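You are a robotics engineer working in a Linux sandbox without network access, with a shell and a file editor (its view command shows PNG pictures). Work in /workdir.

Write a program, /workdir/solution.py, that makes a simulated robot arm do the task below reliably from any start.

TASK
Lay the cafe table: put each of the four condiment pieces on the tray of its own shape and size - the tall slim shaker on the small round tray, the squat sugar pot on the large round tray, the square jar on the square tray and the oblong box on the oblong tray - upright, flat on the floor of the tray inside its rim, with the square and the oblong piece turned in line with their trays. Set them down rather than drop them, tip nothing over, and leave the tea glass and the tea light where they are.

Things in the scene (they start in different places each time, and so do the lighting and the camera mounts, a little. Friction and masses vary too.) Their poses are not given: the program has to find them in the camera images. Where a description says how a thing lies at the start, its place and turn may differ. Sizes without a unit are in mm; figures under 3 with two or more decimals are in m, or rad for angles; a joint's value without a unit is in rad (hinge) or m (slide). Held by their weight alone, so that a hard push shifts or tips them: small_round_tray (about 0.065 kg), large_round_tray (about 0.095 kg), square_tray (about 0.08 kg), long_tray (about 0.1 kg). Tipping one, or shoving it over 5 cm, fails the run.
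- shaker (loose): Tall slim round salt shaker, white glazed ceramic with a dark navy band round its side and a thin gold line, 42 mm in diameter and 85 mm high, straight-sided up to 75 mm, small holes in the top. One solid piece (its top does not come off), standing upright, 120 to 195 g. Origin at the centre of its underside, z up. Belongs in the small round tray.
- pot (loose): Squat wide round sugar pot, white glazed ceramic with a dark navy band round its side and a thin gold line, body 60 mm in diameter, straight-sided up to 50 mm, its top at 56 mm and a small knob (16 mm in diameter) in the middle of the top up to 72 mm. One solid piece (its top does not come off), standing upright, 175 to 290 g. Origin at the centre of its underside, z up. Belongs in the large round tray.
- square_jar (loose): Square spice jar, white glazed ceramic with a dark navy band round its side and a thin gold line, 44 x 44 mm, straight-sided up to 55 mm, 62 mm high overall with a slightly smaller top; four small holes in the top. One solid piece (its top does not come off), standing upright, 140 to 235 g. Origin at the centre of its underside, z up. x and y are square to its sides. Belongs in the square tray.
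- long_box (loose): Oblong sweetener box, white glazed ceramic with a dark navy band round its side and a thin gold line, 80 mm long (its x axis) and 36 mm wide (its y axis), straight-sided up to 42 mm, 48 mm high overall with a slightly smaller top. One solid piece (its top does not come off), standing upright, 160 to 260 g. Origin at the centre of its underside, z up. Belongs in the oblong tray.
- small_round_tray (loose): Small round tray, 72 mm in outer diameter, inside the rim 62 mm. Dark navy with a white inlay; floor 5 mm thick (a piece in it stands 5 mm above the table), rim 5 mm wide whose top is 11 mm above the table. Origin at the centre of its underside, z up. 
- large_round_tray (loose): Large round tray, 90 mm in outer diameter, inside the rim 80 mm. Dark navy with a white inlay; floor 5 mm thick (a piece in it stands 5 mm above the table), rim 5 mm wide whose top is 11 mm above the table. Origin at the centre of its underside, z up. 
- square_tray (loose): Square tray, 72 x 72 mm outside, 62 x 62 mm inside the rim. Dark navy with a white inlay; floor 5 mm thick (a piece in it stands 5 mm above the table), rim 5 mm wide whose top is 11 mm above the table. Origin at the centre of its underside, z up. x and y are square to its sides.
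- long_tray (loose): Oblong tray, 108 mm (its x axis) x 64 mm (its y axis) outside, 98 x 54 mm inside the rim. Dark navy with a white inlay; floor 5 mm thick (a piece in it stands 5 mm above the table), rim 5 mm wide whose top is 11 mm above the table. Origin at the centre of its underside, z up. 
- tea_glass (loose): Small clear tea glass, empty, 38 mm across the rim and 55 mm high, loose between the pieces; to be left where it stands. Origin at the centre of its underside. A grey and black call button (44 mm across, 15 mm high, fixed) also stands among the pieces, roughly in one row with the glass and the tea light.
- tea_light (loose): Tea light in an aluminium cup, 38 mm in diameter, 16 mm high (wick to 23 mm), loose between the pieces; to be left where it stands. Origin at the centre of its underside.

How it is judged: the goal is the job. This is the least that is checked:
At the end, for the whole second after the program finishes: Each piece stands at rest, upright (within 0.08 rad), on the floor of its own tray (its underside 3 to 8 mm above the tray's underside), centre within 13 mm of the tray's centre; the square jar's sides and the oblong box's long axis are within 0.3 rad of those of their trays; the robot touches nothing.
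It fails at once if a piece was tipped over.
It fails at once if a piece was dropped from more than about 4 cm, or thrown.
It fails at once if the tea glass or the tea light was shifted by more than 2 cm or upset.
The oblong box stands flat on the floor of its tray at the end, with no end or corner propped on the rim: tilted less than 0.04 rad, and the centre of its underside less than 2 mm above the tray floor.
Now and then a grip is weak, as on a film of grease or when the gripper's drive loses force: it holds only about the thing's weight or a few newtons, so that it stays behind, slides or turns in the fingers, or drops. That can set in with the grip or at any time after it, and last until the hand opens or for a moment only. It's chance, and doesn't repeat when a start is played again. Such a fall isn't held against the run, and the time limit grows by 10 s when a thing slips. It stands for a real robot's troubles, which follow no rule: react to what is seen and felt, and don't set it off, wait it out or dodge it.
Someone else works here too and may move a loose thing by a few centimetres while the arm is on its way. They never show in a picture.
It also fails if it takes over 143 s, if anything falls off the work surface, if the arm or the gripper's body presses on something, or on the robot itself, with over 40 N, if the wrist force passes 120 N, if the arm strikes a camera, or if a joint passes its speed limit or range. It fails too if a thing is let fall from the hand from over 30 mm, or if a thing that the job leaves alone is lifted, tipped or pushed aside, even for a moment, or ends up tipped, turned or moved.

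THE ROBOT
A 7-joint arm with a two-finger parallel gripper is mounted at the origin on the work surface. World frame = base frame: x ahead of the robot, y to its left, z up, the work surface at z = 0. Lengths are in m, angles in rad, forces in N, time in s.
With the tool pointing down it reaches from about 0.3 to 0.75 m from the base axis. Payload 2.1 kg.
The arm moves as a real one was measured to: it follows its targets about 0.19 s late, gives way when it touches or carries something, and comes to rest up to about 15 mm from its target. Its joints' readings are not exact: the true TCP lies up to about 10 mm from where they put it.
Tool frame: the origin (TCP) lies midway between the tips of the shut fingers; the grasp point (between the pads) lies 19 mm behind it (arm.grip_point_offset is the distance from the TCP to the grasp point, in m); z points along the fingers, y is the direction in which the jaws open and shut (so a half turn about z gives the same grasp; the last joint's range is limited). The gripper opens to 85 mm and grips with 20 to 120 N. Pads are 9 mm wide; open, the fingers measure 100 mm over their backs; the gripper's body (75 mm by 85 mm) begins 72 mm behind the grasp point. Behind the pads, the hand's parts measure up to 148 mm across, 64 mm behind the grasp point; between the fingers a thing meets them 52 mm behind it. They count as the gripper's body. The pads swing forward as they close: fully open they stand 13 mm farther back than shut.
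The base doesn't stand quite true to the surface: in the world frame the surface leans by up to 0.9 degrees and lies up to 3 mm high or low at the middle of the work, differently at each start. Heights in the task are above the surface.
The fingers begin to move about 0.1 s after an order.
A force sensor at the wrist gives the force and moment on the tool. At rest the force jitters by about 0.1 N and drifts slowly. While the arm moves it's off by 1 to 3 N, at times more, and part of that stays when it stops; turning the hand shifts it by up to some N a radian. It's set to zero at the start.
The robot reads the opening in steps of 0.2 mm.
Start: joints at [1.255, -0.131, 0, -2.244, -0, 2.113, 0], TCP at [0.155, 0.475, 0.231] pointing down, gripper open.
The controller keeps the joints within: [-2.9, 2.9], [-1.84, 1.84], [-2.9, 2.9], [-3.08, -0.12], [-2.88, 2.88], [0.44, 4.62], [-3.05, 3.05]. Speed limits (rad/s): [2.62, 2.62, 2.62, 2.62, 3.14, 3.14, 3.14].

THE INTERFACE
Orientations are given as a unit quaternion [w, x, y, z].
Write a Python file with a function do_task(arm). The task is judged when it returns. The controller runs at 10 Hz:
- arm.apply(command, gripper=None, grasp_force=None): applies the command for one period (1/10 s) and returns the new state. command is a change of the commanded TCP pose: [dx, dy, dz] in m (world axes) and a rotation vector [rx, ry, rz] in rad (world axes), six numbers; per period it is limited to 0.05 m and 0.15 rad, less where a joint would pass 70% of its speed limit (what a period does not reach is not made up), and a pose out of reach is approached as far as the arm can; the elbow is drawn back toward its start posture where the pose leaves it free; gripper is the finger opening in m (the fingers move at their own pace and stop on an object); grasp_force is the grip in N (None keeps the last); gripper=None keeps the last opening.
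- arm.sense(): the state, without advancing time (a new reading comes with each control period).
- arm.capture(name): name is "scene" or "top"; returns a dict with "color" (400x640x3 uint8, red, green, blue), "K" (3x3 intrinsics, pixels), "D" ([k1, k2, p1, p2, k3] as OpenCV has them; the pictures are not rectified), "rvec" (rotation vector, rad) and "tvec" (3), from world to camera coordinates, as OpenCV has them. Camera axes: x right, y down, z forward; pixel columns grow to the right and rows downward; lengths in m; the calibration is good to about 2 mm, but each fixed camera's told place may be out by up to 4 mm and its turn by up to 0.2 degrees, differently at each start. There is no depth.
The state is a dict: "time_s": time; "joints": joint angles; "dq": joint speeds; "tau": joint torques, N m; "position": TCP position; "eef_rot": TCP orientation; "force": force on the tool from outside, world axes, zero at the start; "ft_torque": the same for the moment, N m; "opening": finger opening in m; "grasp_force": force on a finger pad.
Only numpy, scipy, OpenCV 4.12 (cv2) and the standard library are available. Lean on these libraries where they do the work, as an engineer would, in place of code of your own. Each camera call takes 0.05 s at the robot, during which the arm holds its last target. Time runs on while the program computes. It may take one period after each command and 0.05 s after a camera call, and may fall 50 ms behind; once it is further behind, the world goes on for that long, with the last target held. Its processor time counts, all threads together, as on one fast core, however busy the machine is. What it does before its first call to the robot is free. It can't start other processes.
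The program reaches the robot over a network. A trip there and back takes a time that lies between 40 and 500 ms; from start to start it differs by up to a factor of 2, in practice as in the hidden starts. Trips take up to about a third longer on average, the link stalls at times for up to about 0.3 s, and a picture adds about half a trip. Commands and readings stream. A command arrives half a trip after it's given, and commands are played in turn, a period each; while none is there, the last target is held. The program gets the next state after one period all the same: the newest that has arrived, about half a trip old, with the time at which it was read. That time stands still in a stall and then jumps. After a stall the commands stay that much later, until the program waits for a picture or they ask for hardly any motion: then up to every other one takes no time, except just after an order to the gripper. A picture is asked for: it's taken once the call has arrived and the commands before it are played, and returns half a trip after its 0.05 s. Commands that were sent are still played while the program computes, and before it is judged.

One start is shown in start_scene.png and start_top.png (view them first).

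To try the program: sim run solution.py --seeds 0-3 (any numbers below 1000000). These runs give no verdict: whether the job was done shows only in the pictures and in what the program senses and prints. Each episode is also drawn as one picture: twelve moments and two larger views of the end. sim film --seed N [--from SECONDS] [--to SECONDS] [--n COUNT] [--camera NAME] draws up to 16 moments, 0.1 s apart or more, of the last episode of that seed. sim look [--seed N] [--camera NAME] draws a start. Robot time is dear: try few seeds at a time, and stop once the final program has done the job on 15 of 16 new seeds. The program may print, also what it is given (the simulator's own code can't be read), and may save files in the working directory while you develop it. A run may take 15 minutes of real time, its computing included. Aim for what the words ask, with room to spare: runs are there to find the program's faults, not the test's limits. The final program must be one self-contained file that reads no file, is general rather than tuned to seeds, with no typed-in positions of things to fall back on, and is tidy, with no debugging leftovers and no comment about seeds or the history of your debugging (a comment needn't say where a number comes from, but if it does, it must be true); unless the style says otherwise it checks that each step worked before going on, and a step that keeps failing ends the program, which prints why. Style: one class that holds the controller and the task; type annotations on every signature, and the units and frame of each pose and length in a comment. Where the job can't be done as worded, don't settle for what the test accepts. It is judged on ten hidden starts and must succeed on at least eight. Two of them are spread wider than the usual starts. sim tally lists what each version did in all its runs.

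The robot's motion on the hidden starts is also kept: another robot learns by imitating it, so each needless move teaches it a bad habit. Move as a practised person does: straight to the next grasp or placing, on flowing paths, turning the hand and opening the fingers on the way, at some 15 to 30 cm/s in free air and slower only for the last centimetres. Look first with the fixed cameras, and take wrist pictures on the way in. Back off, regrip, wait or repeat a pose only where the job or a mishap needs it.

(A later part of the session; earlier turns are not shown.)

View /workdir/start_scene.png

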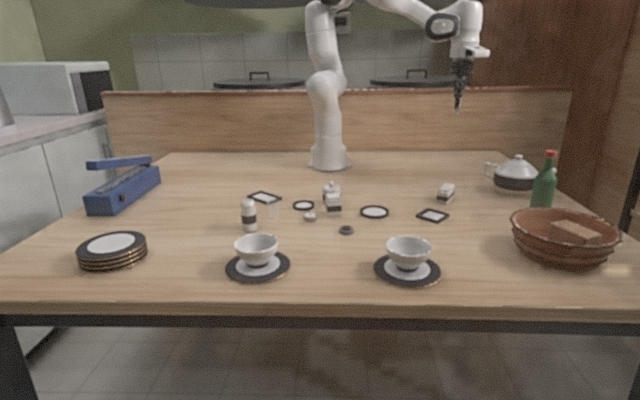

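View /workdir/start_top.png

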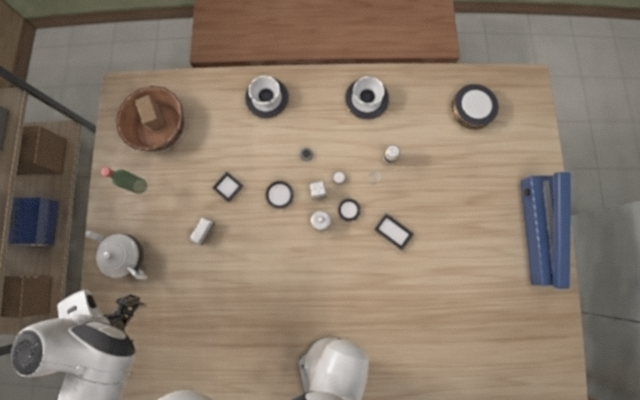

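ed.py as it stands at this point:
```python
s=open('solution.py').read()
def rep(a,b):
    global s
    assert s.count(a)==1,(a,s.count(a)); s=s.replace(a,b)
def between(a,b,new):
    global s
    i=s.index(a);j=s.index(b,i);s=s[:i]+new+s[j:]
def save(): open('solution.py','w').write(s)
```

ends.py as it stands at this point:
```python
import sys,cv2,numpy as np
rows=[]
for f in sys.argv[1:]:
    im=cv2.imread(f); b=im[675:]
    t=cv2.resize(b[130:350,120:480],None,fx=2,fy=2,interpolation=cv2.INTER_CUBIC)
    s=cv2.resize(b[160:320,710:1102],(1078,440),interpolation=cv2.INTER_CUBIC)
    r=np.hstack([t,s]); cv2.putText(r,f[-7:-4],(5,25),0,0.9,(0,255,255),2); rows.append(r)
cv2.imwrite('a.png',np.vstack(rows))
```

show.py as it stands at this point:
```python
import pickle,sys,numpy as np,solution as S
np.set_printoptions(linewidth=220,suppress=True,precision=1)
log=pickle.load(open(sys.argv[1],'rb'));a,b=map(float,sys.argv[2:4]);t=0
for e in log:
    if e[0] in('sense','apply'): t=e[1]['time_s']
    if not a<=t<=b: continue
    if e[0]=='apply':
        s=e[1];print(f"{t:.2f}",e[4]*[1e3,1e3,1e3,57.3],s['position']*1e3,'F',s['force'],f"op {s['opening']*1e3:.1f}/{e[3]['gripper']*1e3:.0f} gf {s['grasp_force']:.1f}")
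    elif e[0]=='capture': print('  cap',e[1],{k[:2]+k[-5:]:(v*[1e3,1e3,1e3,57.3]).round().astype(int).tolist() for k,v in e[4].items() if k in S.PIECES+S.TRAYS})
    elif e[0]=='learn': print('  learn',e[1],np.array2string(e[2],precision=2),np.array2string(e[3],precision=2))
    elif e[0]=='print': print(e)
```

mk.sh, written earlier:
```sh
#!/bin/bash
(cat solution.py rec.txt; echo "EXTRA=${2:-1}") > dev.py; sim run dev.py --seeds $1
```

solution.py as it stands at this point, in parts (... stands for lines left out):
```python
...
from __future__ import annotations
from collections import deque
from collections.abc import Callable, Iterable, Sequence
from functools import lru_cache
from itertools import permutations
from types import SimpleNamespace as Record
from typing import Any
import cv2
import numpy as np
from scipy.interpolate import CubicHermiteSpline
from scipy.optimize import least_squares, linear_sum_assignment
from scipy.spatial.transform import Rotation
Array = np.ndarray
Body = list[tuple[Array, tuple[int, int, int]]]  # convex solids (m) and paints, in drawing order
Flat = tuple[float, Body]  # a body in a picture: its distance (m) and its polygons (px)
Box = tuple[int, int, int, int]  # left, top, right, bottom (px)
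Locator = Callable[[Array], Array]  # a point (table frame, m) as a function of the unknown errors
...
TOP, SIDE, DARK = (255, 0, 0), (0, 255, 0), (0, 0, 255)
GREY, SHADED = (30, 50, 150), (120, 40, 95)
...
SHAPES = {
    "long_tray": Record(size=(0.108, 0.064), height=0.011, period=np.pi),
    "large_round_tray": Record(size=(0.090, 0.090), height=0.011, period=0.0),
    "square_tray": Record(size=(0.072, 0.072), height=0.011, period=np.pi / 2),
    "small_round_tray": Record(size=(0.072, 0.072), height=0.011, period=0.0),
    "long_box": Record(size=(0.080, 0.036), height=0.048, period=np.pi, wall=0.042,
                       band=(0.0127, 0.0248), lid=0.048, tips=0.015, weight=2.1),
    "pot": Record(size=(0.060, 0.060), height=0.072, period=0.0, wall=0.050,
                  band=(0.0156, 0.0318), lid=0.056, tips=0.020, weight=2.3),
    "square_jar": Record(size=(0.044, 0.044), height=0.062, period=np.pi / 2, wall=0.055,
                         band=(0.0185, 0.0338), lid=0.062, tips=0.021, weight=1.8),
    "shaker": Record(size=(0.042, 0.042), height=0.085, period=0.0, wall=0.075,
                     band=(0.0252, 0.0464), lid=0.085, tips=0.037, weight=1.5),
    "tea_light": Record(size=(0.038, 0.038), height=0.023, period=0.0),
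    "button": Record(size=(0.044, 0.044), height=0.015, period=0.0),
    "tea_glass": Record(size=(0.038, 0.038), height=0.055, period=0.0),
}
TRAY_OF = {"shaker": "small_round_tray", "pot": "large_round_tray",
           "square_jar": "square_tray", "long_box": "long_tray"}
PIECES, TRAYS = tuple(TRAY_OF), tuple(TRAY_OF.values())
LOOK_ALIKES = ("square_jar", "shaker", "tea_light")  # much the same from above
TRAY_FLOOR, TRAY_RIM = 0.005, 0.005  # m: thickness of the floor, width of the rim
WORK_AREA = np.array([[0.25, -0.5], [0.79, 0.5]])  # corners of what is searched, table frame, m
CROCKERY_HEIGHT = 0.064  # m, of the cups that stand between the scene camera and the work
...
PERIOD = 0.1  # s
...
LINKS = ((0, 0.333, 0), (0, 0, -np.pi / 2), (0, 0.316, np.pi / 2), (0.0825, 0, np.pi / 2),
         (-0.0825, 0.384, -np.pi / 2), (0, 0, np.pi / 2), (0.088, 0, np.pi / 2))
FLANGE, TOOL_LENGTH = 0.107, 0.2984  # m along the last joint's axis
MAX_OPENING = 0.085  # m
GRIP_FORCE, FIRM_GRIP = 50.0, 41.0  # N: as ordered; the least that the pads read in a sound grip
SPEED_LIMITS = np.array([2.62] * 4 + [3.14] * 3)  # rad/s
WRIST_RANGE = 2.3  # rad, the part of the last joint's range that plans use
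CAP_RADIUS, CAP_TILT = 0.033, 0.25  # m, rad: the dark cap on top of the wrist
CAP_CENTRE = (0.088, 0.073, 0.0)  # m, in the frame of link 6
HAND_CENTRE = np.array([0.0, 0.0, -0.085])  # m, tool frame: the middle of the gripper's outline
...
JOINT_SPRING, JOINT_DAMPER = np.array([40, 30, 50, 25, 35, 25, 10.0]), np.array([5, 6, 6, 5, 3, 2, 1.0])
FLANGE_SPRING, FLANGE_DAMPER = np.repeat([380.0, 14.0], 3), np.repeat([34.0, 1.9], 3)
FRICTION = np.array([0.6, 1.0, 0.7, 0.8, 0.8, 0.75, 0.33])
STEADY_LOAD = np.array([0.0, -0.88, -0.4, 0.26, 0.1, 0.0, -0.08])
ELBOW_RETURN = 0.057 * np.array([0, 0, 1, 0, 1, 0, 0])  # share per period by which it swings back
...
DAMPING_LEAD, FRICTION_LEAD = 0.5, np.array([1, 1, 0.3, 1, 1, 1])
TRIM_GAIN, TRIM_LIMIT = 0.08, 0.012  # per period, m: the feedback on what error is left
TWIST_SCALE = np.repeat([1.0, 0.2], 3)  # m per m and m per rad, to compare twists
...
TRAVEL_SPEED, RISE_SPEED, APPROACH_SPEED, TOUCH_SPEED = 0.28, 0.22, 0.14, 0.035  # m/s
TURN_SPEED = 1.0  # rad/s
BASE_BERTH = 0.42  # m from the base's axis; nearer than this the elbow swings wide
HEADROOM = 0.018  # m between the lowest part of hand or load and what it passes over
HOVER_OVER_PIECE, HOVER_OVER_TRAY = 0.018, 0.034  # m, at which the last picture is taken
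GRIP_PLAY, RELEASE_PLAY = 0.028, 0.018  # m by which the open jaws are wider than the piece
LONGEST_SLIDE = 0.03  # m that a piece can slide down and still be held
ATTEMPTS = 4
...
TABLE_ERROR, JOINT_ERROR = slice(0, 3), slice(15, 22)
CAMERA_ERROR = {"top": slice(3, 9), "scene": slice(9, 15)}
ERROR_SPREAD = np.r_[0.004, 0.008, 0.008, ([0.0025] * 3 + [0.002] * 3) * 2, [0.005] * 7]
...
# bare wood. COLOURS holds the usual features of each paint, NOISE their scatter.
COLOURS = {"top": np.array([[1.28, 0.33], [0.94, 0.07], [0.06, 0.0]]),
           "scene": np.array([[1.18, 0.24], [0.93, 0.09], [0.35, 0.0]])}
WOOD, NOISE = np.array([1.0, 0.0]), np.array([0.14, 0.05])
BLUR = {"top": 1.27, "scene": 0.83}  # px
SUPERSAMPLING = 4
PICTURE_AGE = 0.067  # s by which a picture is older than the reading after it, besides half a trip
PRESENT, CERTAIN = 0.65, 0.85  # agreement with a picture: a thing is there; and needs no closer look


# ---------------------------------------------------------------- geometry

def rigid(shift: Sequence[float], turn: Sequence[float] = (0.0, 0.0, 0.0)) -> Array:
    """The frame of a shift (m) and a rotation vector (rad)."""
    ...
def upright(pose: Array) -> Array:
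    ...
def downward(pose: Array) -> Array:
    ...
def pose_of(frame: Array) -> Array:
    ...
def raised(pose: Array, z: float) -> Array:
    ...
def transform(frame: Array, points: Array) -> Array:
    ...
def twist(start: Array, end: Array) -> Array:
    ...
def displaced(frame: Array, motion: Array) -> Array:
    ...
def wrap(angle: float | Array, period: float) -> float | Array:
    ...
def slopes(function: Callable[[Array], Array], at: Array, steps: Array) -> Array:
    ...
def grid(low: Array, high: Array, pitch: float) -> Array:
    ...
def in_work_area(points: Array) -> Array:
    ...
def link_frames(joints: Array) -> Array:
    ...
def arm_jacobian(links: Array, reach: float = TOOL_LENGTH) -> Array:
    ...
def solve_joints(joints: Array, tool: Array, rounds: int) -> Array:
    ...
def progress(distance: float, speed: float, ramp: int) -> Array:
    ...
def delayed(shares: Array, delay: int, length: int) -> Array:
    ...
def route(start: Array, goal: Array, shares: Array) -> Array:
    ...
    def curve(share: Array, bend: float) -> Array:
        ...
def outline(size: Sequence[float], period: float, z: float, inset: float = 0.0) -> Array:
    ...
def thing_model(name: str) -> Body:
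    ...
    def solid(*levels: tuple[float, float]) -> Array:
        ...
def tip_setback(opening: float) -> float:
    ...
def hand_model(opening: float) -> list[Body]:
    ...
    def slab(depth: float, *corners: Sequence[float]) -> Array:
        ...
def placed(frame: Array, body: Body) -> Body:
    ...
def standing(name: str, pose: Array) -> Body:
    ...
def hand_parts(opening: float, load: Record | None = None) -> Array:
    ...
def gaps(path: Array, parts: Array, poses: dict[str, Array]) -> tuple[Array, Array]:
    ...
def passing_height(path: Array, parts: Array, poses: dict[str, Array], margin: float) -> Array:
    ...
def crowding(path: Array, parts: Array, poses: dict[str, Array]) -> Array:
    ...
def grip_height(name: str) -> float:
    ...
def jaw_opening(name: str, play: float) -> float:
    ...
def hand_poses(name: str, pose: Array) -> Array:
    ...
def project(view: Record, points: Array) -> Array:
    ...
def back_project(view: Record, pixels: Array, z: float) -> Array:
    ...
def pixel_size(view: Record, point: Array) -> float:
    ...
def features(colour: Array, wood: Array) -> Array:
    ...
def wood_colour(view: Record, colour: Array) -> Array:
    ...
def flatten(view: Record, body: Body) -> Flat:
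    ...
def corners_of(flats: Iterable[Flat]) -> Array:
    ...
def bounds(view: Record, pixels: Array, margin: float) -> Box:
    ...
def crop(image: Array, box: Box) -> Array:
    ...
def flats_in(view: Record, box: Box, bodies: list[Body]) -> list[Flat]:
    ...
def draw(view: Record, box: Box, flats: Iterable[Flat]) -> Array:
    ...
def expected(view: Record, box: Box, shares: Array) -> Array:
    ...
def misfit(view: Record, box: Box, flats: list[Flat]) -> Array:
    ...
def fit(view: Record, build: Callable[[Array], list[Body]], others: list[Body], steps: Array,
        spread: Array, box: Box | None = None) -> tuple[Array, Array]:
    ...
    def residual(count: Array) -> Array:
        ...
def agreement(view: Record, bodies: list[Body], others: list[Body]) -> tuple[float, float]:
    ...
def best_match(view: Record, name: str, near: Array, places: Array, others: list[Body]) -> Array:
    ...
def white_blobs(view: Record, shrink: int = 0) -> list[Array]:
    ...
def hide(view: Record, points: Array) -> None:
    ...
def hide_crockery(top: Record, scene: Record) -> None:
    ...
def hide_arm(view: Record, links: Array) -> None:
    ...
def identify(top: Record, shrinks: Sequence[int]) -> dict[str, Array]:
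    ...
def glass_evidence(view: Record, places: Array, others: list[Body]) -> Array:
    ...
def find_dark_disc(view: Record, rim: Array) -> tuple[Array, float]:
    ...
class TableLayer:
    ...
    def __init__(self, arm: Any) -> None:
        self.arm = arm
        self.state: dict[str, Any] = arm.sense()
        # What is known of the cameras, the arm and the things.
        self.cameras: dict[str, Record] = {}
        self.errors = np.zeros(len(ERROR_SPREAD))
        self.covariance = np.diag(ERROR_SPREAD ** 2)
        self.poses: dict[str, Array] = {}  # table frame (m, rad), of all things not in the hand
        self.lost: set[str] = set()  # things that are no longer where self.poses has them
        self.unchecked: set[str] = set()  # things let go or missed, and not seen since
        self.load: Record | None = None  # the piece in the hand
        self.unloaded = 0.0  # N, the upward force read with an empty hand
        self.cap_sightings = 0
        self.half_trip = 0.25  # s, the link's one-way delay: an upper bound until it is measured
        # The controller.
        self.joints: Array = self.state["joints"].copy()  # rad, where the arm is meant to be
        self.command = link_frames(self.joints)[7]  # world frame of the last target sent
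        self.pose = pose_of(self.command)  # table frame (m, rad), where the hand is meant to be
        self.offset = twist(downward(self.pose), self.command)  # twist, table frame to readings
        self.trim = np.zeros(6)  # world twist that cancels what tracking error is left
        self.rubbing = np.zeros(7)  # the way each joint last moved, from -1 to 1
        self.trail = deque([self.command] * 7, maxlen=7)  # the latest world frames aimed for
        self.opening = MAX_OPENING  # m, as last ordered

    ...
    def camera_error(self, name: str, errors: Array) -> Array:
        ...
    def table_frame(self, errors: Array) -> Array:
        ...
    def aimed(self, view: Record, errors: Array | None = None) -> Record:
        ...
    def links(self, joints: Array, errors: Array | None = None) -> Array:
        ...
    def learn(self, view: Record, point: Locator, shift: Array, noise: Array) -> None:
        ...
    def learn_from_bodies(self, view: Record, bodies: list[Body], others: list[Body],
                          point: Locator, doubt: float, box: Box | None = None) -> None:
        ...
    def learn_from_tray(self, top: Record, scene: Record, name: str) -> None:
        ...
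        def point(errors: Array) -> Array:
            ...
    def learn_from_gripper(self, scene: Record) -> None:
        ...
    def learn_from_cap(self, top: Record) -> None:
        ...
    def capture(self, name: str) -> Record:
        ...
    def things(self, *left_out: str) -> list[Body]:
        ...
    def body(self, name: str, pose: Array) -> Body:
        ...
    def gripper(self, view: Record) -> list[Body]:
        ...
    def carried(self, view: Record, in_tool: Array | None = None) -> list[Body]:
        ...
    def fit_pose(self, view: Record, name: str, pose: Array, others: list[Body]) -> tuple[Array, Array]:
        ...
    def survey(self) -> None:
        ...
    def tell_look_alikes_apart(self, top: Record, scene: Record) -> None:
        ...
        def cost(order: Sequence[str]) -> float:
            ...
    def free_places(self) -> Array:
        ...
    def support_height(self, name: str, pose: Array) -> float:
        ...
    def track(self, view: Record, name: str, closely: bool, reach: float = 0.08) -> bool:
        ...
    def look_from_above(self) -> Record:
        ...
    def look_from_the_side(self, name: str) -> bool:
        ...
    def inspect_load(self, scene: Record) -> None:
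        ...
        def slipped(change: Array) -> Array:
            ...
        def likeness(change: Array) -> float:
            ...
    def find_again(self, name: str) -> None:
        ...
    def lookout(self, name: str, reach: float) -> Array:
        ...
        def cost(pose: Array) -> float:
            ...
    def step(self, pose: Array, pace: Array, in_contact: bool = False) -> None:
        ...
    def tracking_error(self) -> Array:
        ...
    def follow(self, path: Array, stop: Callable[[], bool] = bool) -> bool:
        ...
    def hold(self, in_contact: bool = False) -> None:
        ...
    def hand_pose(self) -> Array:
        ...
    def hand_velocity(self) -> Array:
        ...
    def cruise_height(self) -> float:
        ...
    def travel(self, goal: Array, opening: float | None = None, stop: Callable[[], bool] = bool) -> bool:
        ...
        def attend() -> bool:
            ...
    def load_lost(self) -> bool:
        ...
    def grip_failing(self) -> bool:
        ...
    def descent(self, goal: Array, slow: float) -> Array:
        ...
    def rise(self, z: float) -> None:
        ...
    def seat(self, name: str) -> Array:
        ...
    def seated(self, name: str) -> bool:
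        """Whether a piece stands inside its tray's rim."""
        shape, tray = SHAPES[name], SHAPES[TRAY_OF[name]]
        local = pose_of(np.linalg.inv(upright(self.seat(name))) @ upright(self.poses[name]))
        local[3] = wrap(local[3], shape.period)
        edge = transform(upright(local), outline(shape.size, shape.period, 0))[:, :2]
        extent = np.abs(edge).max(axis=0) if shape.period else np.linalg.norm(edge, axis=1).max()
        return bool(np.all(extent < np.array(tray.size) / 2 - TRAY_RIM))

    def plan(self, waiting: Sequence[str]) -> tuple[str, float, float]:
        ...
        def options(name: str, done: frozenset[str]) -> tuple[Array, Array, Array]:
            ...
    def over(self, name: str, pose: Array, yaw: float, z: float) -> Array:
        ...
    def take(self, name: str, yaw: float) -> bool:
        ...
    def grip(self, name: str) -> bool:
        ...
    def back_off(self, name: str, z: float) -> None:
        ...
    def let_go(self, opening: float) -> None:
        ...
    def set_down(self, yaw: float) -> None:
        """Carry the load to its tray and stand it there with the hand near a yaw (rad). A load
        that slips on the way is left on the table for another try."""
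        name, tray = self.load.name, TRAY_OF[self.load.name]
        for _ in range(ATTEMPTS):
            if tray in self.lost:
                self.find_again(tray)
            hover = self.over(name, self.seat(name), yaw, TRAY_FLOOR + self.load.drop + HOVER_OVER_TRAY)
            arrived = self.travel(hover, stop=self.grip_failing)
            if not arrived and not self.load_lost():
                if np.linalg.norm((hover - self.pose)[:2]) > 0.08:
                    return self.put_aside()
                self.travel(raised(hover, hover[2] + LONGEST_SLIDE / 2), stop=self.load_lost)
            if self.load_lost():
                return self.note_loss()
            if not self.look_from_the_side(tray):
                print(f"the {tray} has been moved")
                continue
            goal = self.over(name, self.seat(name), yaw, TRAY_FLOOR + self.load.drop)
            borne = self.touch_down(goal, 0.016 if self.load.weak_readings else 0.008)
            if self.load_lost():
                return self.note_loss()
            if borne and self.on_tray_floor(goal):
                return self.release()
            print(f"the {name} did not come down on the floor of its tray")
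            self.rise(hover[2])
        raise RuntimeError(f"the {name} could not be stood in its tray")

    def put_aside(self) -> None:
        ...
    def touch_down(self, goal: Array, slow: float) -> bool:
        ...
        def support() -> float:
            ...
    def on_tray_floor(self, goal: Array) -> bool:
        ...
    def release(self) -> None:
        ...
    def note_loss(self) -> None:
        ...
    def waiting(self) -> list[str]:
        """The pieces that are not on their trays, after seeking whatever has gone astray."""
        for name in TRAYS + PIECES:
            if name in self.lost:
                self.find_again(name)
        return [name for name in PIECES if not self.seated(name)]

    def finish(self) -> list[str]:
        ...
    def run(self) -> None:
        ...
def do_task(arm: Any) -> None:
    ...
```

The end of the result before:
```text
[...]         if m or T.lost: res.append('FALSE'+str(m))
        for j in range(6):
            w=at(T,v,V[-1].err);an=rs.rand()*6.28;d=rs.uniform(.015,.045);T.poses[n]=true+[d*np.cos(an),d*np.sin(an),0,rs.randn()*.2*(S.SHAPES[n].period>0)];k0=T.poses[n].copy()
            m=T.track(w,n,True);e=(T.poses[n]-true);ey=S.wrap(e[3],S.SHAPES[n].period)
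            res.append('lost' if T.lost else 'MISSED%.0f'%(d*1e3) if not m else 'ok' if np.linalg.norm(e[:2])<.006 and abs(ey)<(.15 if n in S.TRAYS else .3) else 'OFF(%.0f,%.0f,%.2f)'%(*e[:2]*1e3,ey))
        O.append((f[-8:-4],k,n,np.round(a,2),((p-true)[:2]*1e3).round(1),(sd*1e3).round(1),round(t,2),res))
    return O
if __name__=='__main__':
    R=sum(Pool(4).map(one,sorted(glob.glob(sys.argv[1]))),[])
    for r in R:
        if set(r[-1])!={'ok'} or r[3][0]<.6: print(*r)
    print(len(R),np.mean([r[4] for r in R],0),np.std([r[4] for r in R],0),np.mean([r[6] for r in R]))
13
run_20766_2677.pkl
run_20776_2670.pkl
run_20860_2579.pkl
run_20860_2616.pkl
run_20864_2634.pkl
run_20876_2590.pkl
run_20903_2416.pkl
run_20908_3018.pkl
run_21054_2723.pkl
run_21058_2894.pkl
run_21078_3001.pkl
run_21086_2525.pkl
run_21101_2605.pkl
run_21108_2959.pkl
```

```bash
cd /workdir && cat rp.py; cat > st.py <<'EOF'
from rp import *
from multiprocessing import Pool
def one(f):
    T,V=load(f);O=[]
    for k,v in enumerate(V):
        for n in S.PIECES+S.TRAYS:
            w=at(T,v)
            if n not in T.poses or len(T.poses)<8: continue
            pc=n if n in S.PIECES else [p for p in S.PIECES if S.TRAY_OF[p]==n][0]
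            if pc not in T.poses or not T.seated(pc): continue
            if v.name=='top':
                w.seen=w.seen.copy();S.hide_arm(w,T.links(v.joints))
            true=T.poses[n];oth=T.things(n)+((T.gripper(w)+T.carried(w)) if v.name=='scene' else [])
            a=S.agreement(w,[T.body(n,true)],oth)
            if a[1]<.5: continue
            p,sd=T.fit_pose(w,n,true,oth); ref=T.poses[S.TRAY_OF[pc]]
            doubt=np.hypot(sd,(0.002,0.0014) if v.name=='scene' else 0.0008)
            T.poses[n]=p
            sh,tr=S.SHAPES[pc],S.SHAPES[S.TRAY_OF[pc]]
            local=S.pose_of(np.linalg.inv(S.upright(T.seat(pc)))@S.upright(T.poses[pc]));local[3]=S.wrap(local[3],sh.period)
            edge=S.transform(S.upright(local),S.outline(sh.size,sh.period,0))[:,:2]
            ext=np.abs(edge).max(0) if sh.period else np.linalg.norm(edge,axis=1).max()
            O.append((v.name,n in S.PIECES,np.linalg.norm((p-true)[:2]/doubt),np.max(ext-np.array(tr.size)/2+.005)*1e3,f[-8:-4],k,n,np.round(a,2),((p-true)[:2]*1e3).round(1),round(p[3]-true[3],2)))
    return O
if __name__=='__main__':
    R=sum(Pool(4).map(one,sorted(glob.glob('data/run_*.pkl')+glob.glob('old/run_*.pkl'))),[])
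    for c in('scene','top'):
      for pc in(True,False):
        r=[x for x in R if x[0]==c and x[1]==pc];print(c,pc,len(r),'sig',np.percentile([x[2] for x in r],[50,90,99,100]).round(1),'over',np.percentile([x[3] for x in r],[50,90,99,100]).round(1))
        for x in sorted(r,key=lambda x:-x[3])[:5]: print('   ',round(x[2],1),round(x[3],1),*x[4:])
EOF
OPENBLAS_NUM_THREADS=1 python st.py
```

```text
import pickle,sys,glob,numpy as np,cv2,solution as S
from scipy.interpolate import CubicHermiteSpline
np.set_printoptions(linewidth=220,suppress=True,precision=2)
class Fake:
    def __init__(s,log): s.log=log;s.caps=[i for i,e in enumerate(log) if e[0]=='capture'];s.k=0;s.ph=0
    def sense(s):
        i=s.caps[s.k-s.ph];r=s.log[i+1 if s.ph else i-1][1];s.ph=0;return r
    def capture(s,n): e=s.log[s.caps[s.k]];s.k+=1;s.ph=1;return e[2]
def load(f):
    log=pickle.load(open(f,'rb'));a=Fake(log);T=S.TableLayer(a);T.survey();V=[]
    while a.k<len(a.caps):
        i=a.caps[a.k];e=log[i];v=T.capture(e[1]);v.poses=e[4];v.load=e[5];v.err=e[3];v.b=log[i-1][1];v.a=log[i+1][1];v.h=T.half_trip;V.append(v)
    return T,V
def at(T,v,err=None):
    T.errors=v.err if err is None else err;T.poses={k:p.copy() for k,p in v.poses.items()};T.load=mkload(v.load);T.unchecked=set();T.lost=set();return T.aimed(v)

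def mkload(l):
    if not l: return None
    if 'frame' in l: return S.Record(**l)
    f=S.downward(np.array([l['along'],0,l['drop'],0]));return S.Record(name=l['name'],frame=f,gripped=f,drop=l['drop'],weak_readings=0)
scene True 449 sig [1.8 3.  4.3 6.6] over [-5.1 -1.5  2.5  3.4]
    6.6 3.4 2670 5 long_box [0.83 0.77] [5.5 9.8] -0.06
    6.2 2.9 2670 7 long_box [0.83 0.77] [5.2 9.4] -0.06
    1.3 2.8 2670 9 long_box [0.92 0.71] [2.9 0.8] -0.04
    1.4 2.8 2670 13 long_box [0.91 0.71] [3.1 0.8] -0.03
    1.3 2.7 2670 11 long_box [0.91 0.71] [2.8 0.8] -0.03
scene False 278 sig [0.8 1.7 2.5 3.3] over [-6.3 -2.7  0.1  1. ]
    2.4 1.0 3018 15 small_round_tray [0.7  0.62] [5.2 0.7] 0.0
    2.3 1.0 3018 17 small_round_tray [0.68 0.62] [5.2 0.8] 0.0
    1.4 0.2 2579 15 square_tray [0.83 0.53] [-1.2 -1.9] -0.03
    1.3 0.1 2579 17 square_tray [0.82 0.53] [-0.9 -1.9] -0.02
    0.3 0.0 2664 17 small_round_tray [0.81 0.6 ] [-0.6 -0.3] 0.0
top True 338 sig [ 1.8  5.4  8.8 10.6] over [-5.5 -1.8  0.3  0.7]
    0.5 0.7 2988 18 square_jar [0.89 0.97] [0.4 0.3] -0.01
    1.2 0.6 2670 10 long_box [0.95 0.78] [0.9 0.7] 0.0
    9.0 0.5 2988 10 square_jar [0.72 0.9 ] [5.8 6.8] -0.08
    10.6 0.4 2670 8 long_box [0.71 0.88] [3.  9.2] -0.02
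    0.0 -0.0 2988 14 square_jar [0.9  0.99] [0. 0.] 0.0
top False 41 sig [0.5 1.6 2.6 2.8] over [-6.1 -0.6  0.7  1.3]
    1.6 1.3 2664 20 small_round_tray [0.75 0.53] [-0.7 -1.7] 0.0
    0.1 -0.2 2988 16 square_tray [0.78 0.52] [0.1 0.1] -0.0
    0.2 -0.3 2988 18 square_tray [0.77 0.53] [0.2 0.1] -0.0
    0.5 -0.5 2988 14 square_tray [0.78 0.52] [0.5 0.1] 0.0
    0.7 -0.6 2988 12 square_tray [0.78 0.52] [0.7 0.3] 0.01
```

```bash
cd /workdir && cat > e_u.py <<'EOF'
from ed import *
rep('''        self.load: Record | None = None  # the piece in the hand
''','''        self.landed: set[str] = set()  # pieces felt, in a firm grip, to meet their tray's floor
        self.load: Record | None = None  # the piece in the hand
''')
rep('''        """Whether a piece stands inside its tray's rim."""''','''        """Whether a piece stands inside its tray's rim. Touch counts for more than pictures do."""''')
rep('''        return bool(np.all(extent < np.array(tray.size) / 2 - TRAY_RIM))''',
'''        allowance = SIGHTING_ERROR if name in self.landed else 0.0
        return bool(np.all(extent < np.array(tray.size) / 2 - TRAY_RIM + allowance))''')
rep('''                return self.release()
''','''                if not self.load.weak_readings:
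                    self.landed.add(name)
                return self.release()
''')
rep('''        return [name for name in PIECES if not self.seated(name)]
''','''        waiting = [name for name in PIECES if not self.seated(name)]
        for name in self.landed.intersection(waiting):
            print(f"the {name} is no longer on its tray")
            self.landed.remove(name)
        return waiting
''')
rep('''PRESENT, CERTAIN =''','''SIGHTING_ERROR = 0.005  # m by which shade and hidden edges can misplace a piece in its tray
PRESENT, CERTAIN =''')
save()
EOF
python e_u.py; awk 'length>120' solution.py; md5sum solution.py; sim run solution.py --seeds 105 ; sim run solution.py --seeds 108-111 | tee o.txt; python ends.py $(grep -o '/workdir/pics/[^ ]*png' o.txt)
```

View /workdir/a.png

```text
54060b7abd4a8e30c8b7dca3d85d73a0  solution.py
seed 105: ran (39.83 s, 1.09 s of it while the program computed)
  peaks (forces smoothed over 0.04 s; joint_speed as a share of its limit): {'wrist_N': 10.81, 'joint_speed': 0.36}; upsets: ['shaker was moved 29 mm at 7.4 s']
  printed:
    the grip on the shaker is weak
    all four pieces stand on their trays
seed 105 drawn, picture: /workdir/pics/film_50_105.png
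1 run
seed 108: ran (30.22 s, 0.95 s of it while the program computed)
  peaks (forces smoothed over 0.04 s; joint_speed as a share of its limit): {'wrist_N': 7.93, 'joint_speed': 0.48}; upsets: ['shaker was moved 27 mm at 5.7 s']
  printed:
    all four pieces stand on their trays
seed 109: ran (43.63 s, 1.63 s of it while the program computed)
  peaks (forces smoothed over 0.04 s; joint_speed as a share of its limit): {'wrist_N': 9.78, 'joint_speed': 0.49}
  printed:
    the long_box has been moved
    the long_tray has been moved
    the square_jar has been moved
    the square_tray has been moved
    the square_jar has shifted in the fingers
    the shaker has been moved
    the small_round_tray has been moved
    the pot has been moved
    the large_round_tray has been moved
    all four pieces stand on their trays
seed 110: ran (33.26 s, 0.91 s of it while the program computed)
  peaks (forces smoothed over 0.04 s; joint_speed as a share of its limit): {'wrist_N': 8.87, 'joint_speed': 0.37}
  printed:
    all four pieces stand on their trays
seed 111: ran (31.84 s, 0.89 s of it while the program computed)
  peaks (forces smoothed over 0.04 s; joint_speed as a share of its limit): {'wrist_N': 10.02, 'joint_speed': 0.39}
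  printed:
    all four pieces stand on their trays
seed 108 drawn, picture: /workdir/pics/film_54_108.png
seed 109 drawn, picture: /workdir/pics/film_54_109.png
seed 110 drawn, picture: /workdir/pics/film_54_110.png
seed 111 drawn, picture: /workdir/pics/film_54_111.png
4 run
```

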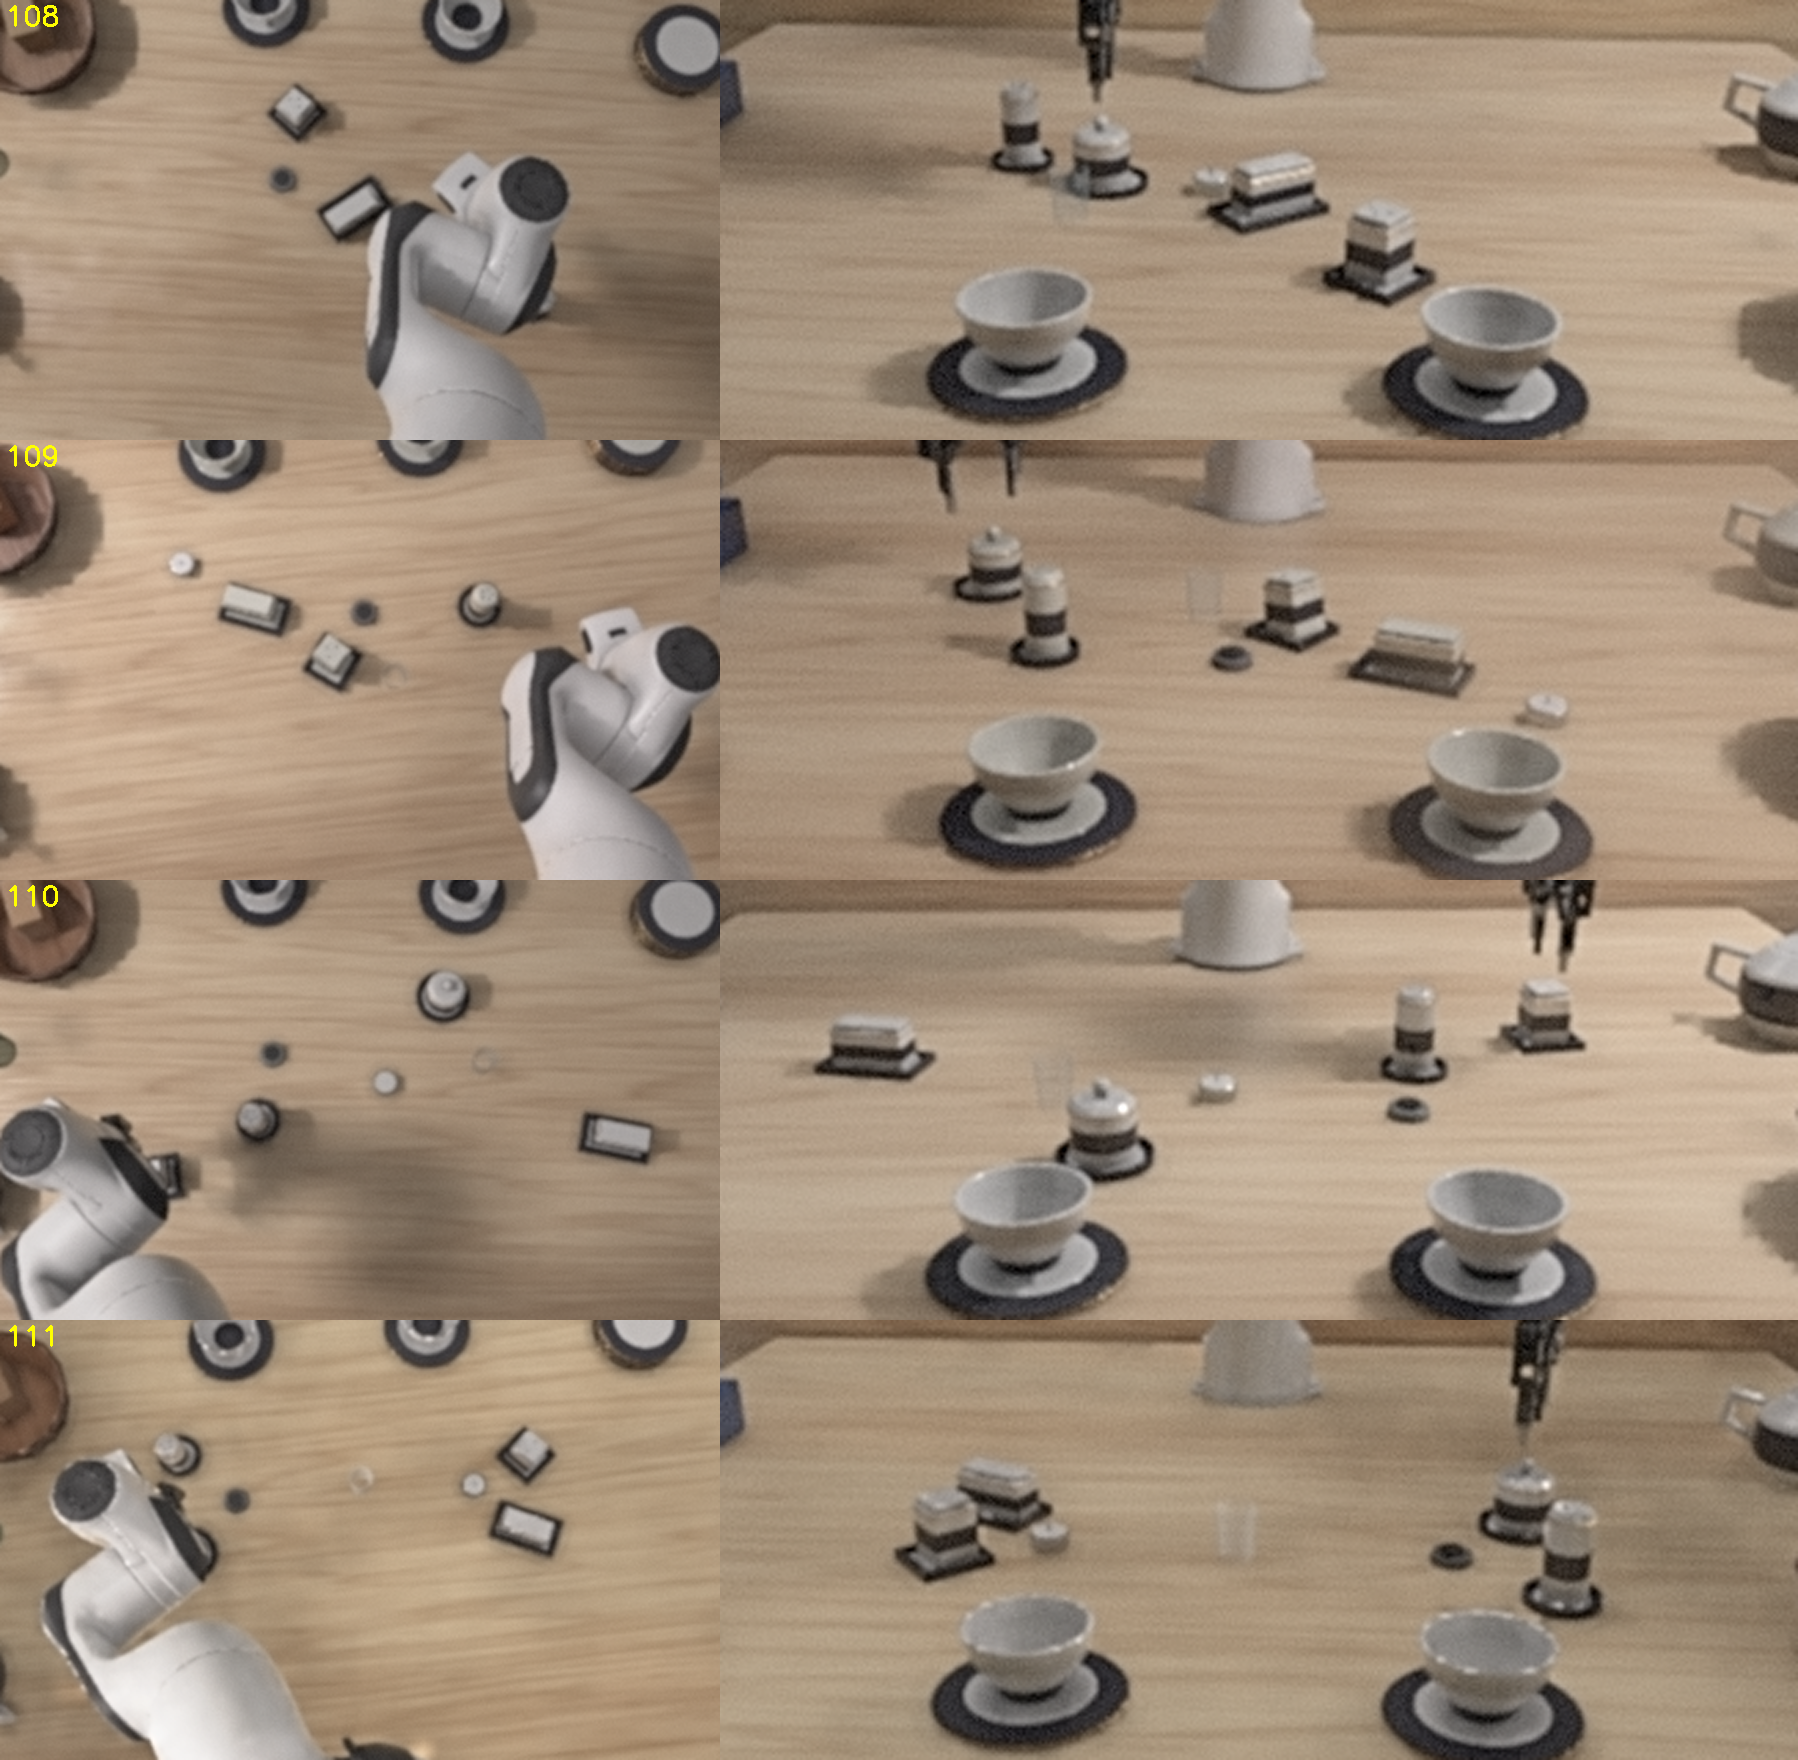

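```bash
cd /workdir && ./mk.sh 109 | tee o.txt; f=$(grep -o 'data/run_[^ ]*pkl' o.txt); python show.py $f 0 16 | grep -E "cap|print|learn"
```

```text
seed 109: ran (44.43 s, 1.46 s of it while the program computed)
  peaks (forces smoothed over 0.04 s; joint_speed as a share of its limit): {'wrist_N': 9.8, 'joint_speed': 0.49}
  printed:
    3.8 the long_box has been moved
    8.9 the long_tray has been moved
    11.0 touch long_box True [ 0.4 -0.2  0.8  0.1] along 1.3 drop 0.1
    13.5 the square_jar has been moved
    18.9 the square_tray has been moved
    20.1 the square_jar has shifted in the fingers
    21.1 touch square_jar True [1.6 0.3 2.2 1.2] along 1.2 drop 2.2
    27.3 the small_round_tray has been moved
    29.7 touch shaker True [-0.9  1.7 -2.5 -1.5] along -0.1 drop -0.6
    37.3 touch pot True [ 0.3  2.2 -4.   1.4] along 0.4 drop -0.5
    38.9 all four pieces stand on their trays
    final shaker [0.4 8.5] 0.00; pot [5.3 1.4] -0.00; square_jar [ 6.8 -0.4] -0.19; long_box [7.6 8.5] 0.01;
    data/run_22508_2596.pkl
seed 109 drawn, picture: /workdir/pics/film_55_109.png
1 run
  cap top {}
  cap scene {}
  learn scene [-0.02 -1.6 ] [0.43 0.28]
  learn scene [ 3.67 -0.06] [0.24 0.19]
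  learn scene [3.6  0.93] [0.23 0.2 ]
  learn scene [3.89 1.25] [0.24 0.21]
  cap scene {'la_tray': [344, -303, 0, 83], 'log_box': [435, 187, 0, 148], 'sq_tray': [463, 44, 0, 53], 'sm_tray': [528, -205, 0, 37], 'lo_tray': [563, 160, 0, 68], 'sqe_jar': [584, 379, 0, 50], 'shhaker': [688, -199, 0, 84], 'popot': [587, -344, 0, 84]}
  cap top {'la_tray': [344, -303, 0, 83], 'log_box': [435, 187, 0, 148], 'sq_tray': [463, 44, 0, 53], 'sm_tray': [528, -205, 0, 37], 'lo_tray': [563, 160, 0, 68], 'sqe_jar': [584, 379, 0, 50], 'shhaker': [688, -199, 0, 84], 'popot': [587, -344, 0, 84]}
  learn top [1.5  1.75] [0.49 0.49]
  learn scene [ 2.59 -0.83] [0.39 0.4 ]
('print', 3.7833, ('the long_box has been moved',))
  cap scene {'la_tray': [344, -303, 0, 83], 'log_box': [448, 194, 0, 146], 'sq_tray': [463, 44, 0, 53], 'sm_tray': [528, -205, 0, 37], 'lo_tray': [563, 160, 0, 68], 'sqe_jar': [584, 379, 0, 50], 'shhaker': [688, -199, 0, 84], 'popot': [587, -344, 0, 84]}
  learn scene [0.52 0.58] [0.4  0.41]
  cap top {'la_tray': [344, -303, 0, 83], 'sq_tray': [463, 44, 0, 53], 'sm_tray': [528, -205, 0, 37], 'lo_tray': [563, 160, 0, 68], 'sqe_jar': [584, 379, 0, 50], 'shhaker': [688, -199, 0, 84], 'popot': [587, -344, 0, 84]}
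  learn top [0.88 0.25] [0.47 0.47]
  cap scene {'la_tray': [344, -303, 0, 83], 'sq_tray': [463, 44, 0, 53], 'sm_tray': [528, -205, 0, 37], 'lo_tray': [563, 160, 0, 68], 'sqe_jar': [584, 379, 0, 50], 'shhaker': [688, -199, 0, 84], 'popot': [587, -344, 0, 84]}
  learn scene [0.91 0.25] [0.44 0.47]
('print', 8.875, ('the long_tray has been moved',))
  cap scene {'la_tray': [344, -303, 0, 83], 'sq_tray': [463, 44, 0, 53], 'sm_tray': [528, -205, 0, 37], 'lo_tray': [571, 166, 0, 66], 'sqe_jar': [584, 379, 0, 50], 'shhaker': [688, -199, 0, 84], 'popot': [587, -344, 0, 84]}
  learn scene [0.46 0.29] [0.44 0.48]
('print', 10.9667, ('touch', 'long_box', True, array([ 0.4, -0.2,  0.8,  0.1]), 'along', np.float64(1.3), 'drop', np.float64(0.1)))
  cap top {'la_tray': [344, -303, 0, 83], 'sq_tray': [463, 44, 0, 53], 'sm_tray': [528, -205, 0, 37], 'lo_tray': [571, 166, 0, 66], 'sqe_jar': [584, 379, 0, 50], 'shhaker': [688, -199, 0, 84], 'popot': [587, -344, 0, 84], 'log_box': [572, 166, 5, 66]}
  learn top [0.62 0.  ] [0.45 0.45]
  cap scene {'la_tray': [344, -303, 0, 83], 'sq_tray': [463, 44, 0, 53], 'sm_tray': [528, -205, 0, 37], 'lo_tray': [571, 166, 0, 66], 'sqe_jar': [584, 379, 0, 50], 'shhaker': [688, -199, 0, 84], 'popot': [587, -344, 0, 84], 'log_box': [572, 166, 5, 66]}
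  learn scene [-0.83  0.58] [0.45 0.48]
('print', 13.5167, ('the square_jar has been moved',))
  cap scene {'la_tray': [344, -303, 0, 83], 'sq_tray': [463, 44, 0, 53], 'sm_tray': [528, -205, 0, 37], 'lo_tray': [571, 166, 0, 66], 'sqe_jar': [599, 381, 0, 63], 'shhaker': [688, -199, 0, 84], 'popot': [587, -344, 0, 84], 'log_box': [572, 166, 5, 66]}
  learn scene [-0.46  0.06] [0.46 0.49]
  cap top {'la_tray': [344, -303, 0, 83], 'sq_tray': [463, 44, 0, 53], 'sm_tray': [528, -205, 0, 37], 'lo_tray': [571, 166, 0, 66], 'shhaker': [688, -199, 0, 84], 'popot': [587, -344, 0, 84], 'log_box': [572, 166, 5, 66]}
```

```bash
cd /workdir && python - <<'EOF'
import pickle,cv2,numpy as np, solution as S
from rp import *
log=pickle.load(open('data/run_22508_2596.pkl','rb'))
a=Fake(log);T=S.TableLayer(a)
top,scene=T.capture('top'),T.capture('scene')
T.poses=S.identify(top,[0]); S.hide_crockery(top,scene)
for n in S.TRAYS: T.poses[n]=T.fit_pose(top,n,T.poses[n],T.things(n))[0]
print({k:(v*[1e3,1e3,1e3,57.3]).round().tolist() for k,v in T.poses.items()})
im=cv2.resize(log[a.caps[1]][2]['color'][:,:,::-1],None,fx=5,fy=5,interpolation=cv2.INTER_CUBIC)
for n,p in T.poses.items():
    for poly,_ in S.flatten(scene,S.standing(n,p))[1]: cv2.polylines(im,[((poly+.5)*5-.5).astype(np.int32)],True,(0,0,255),1)
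cv2.imwrite('a.png',im[800:1400,700:2500])
EOF
```

View /workdir/a.png

```text
{'large_round_tray': [344.0, -304.0, 0.0, 83.0], 'long_box': [437.0, 189.0, 0.0, 149.0], 'square_tray': [463.0, 44.0, 0.0, 53.0], 'small_round_tray': [529.0, -205.0, 0.0, 37.0], 'long_tray': [563.0, 160.0, 0.0, 68.0], 'square_jar': [587.0, 383.0, 0.0, 41.0], 'shaker': [633.0, 262.0, 0.0, 177.0], 'pot': [585.0, -342.0, 0.0, 84.0], 'tea_light': [714.0, -212.0, 0.0, 84.0]}
```

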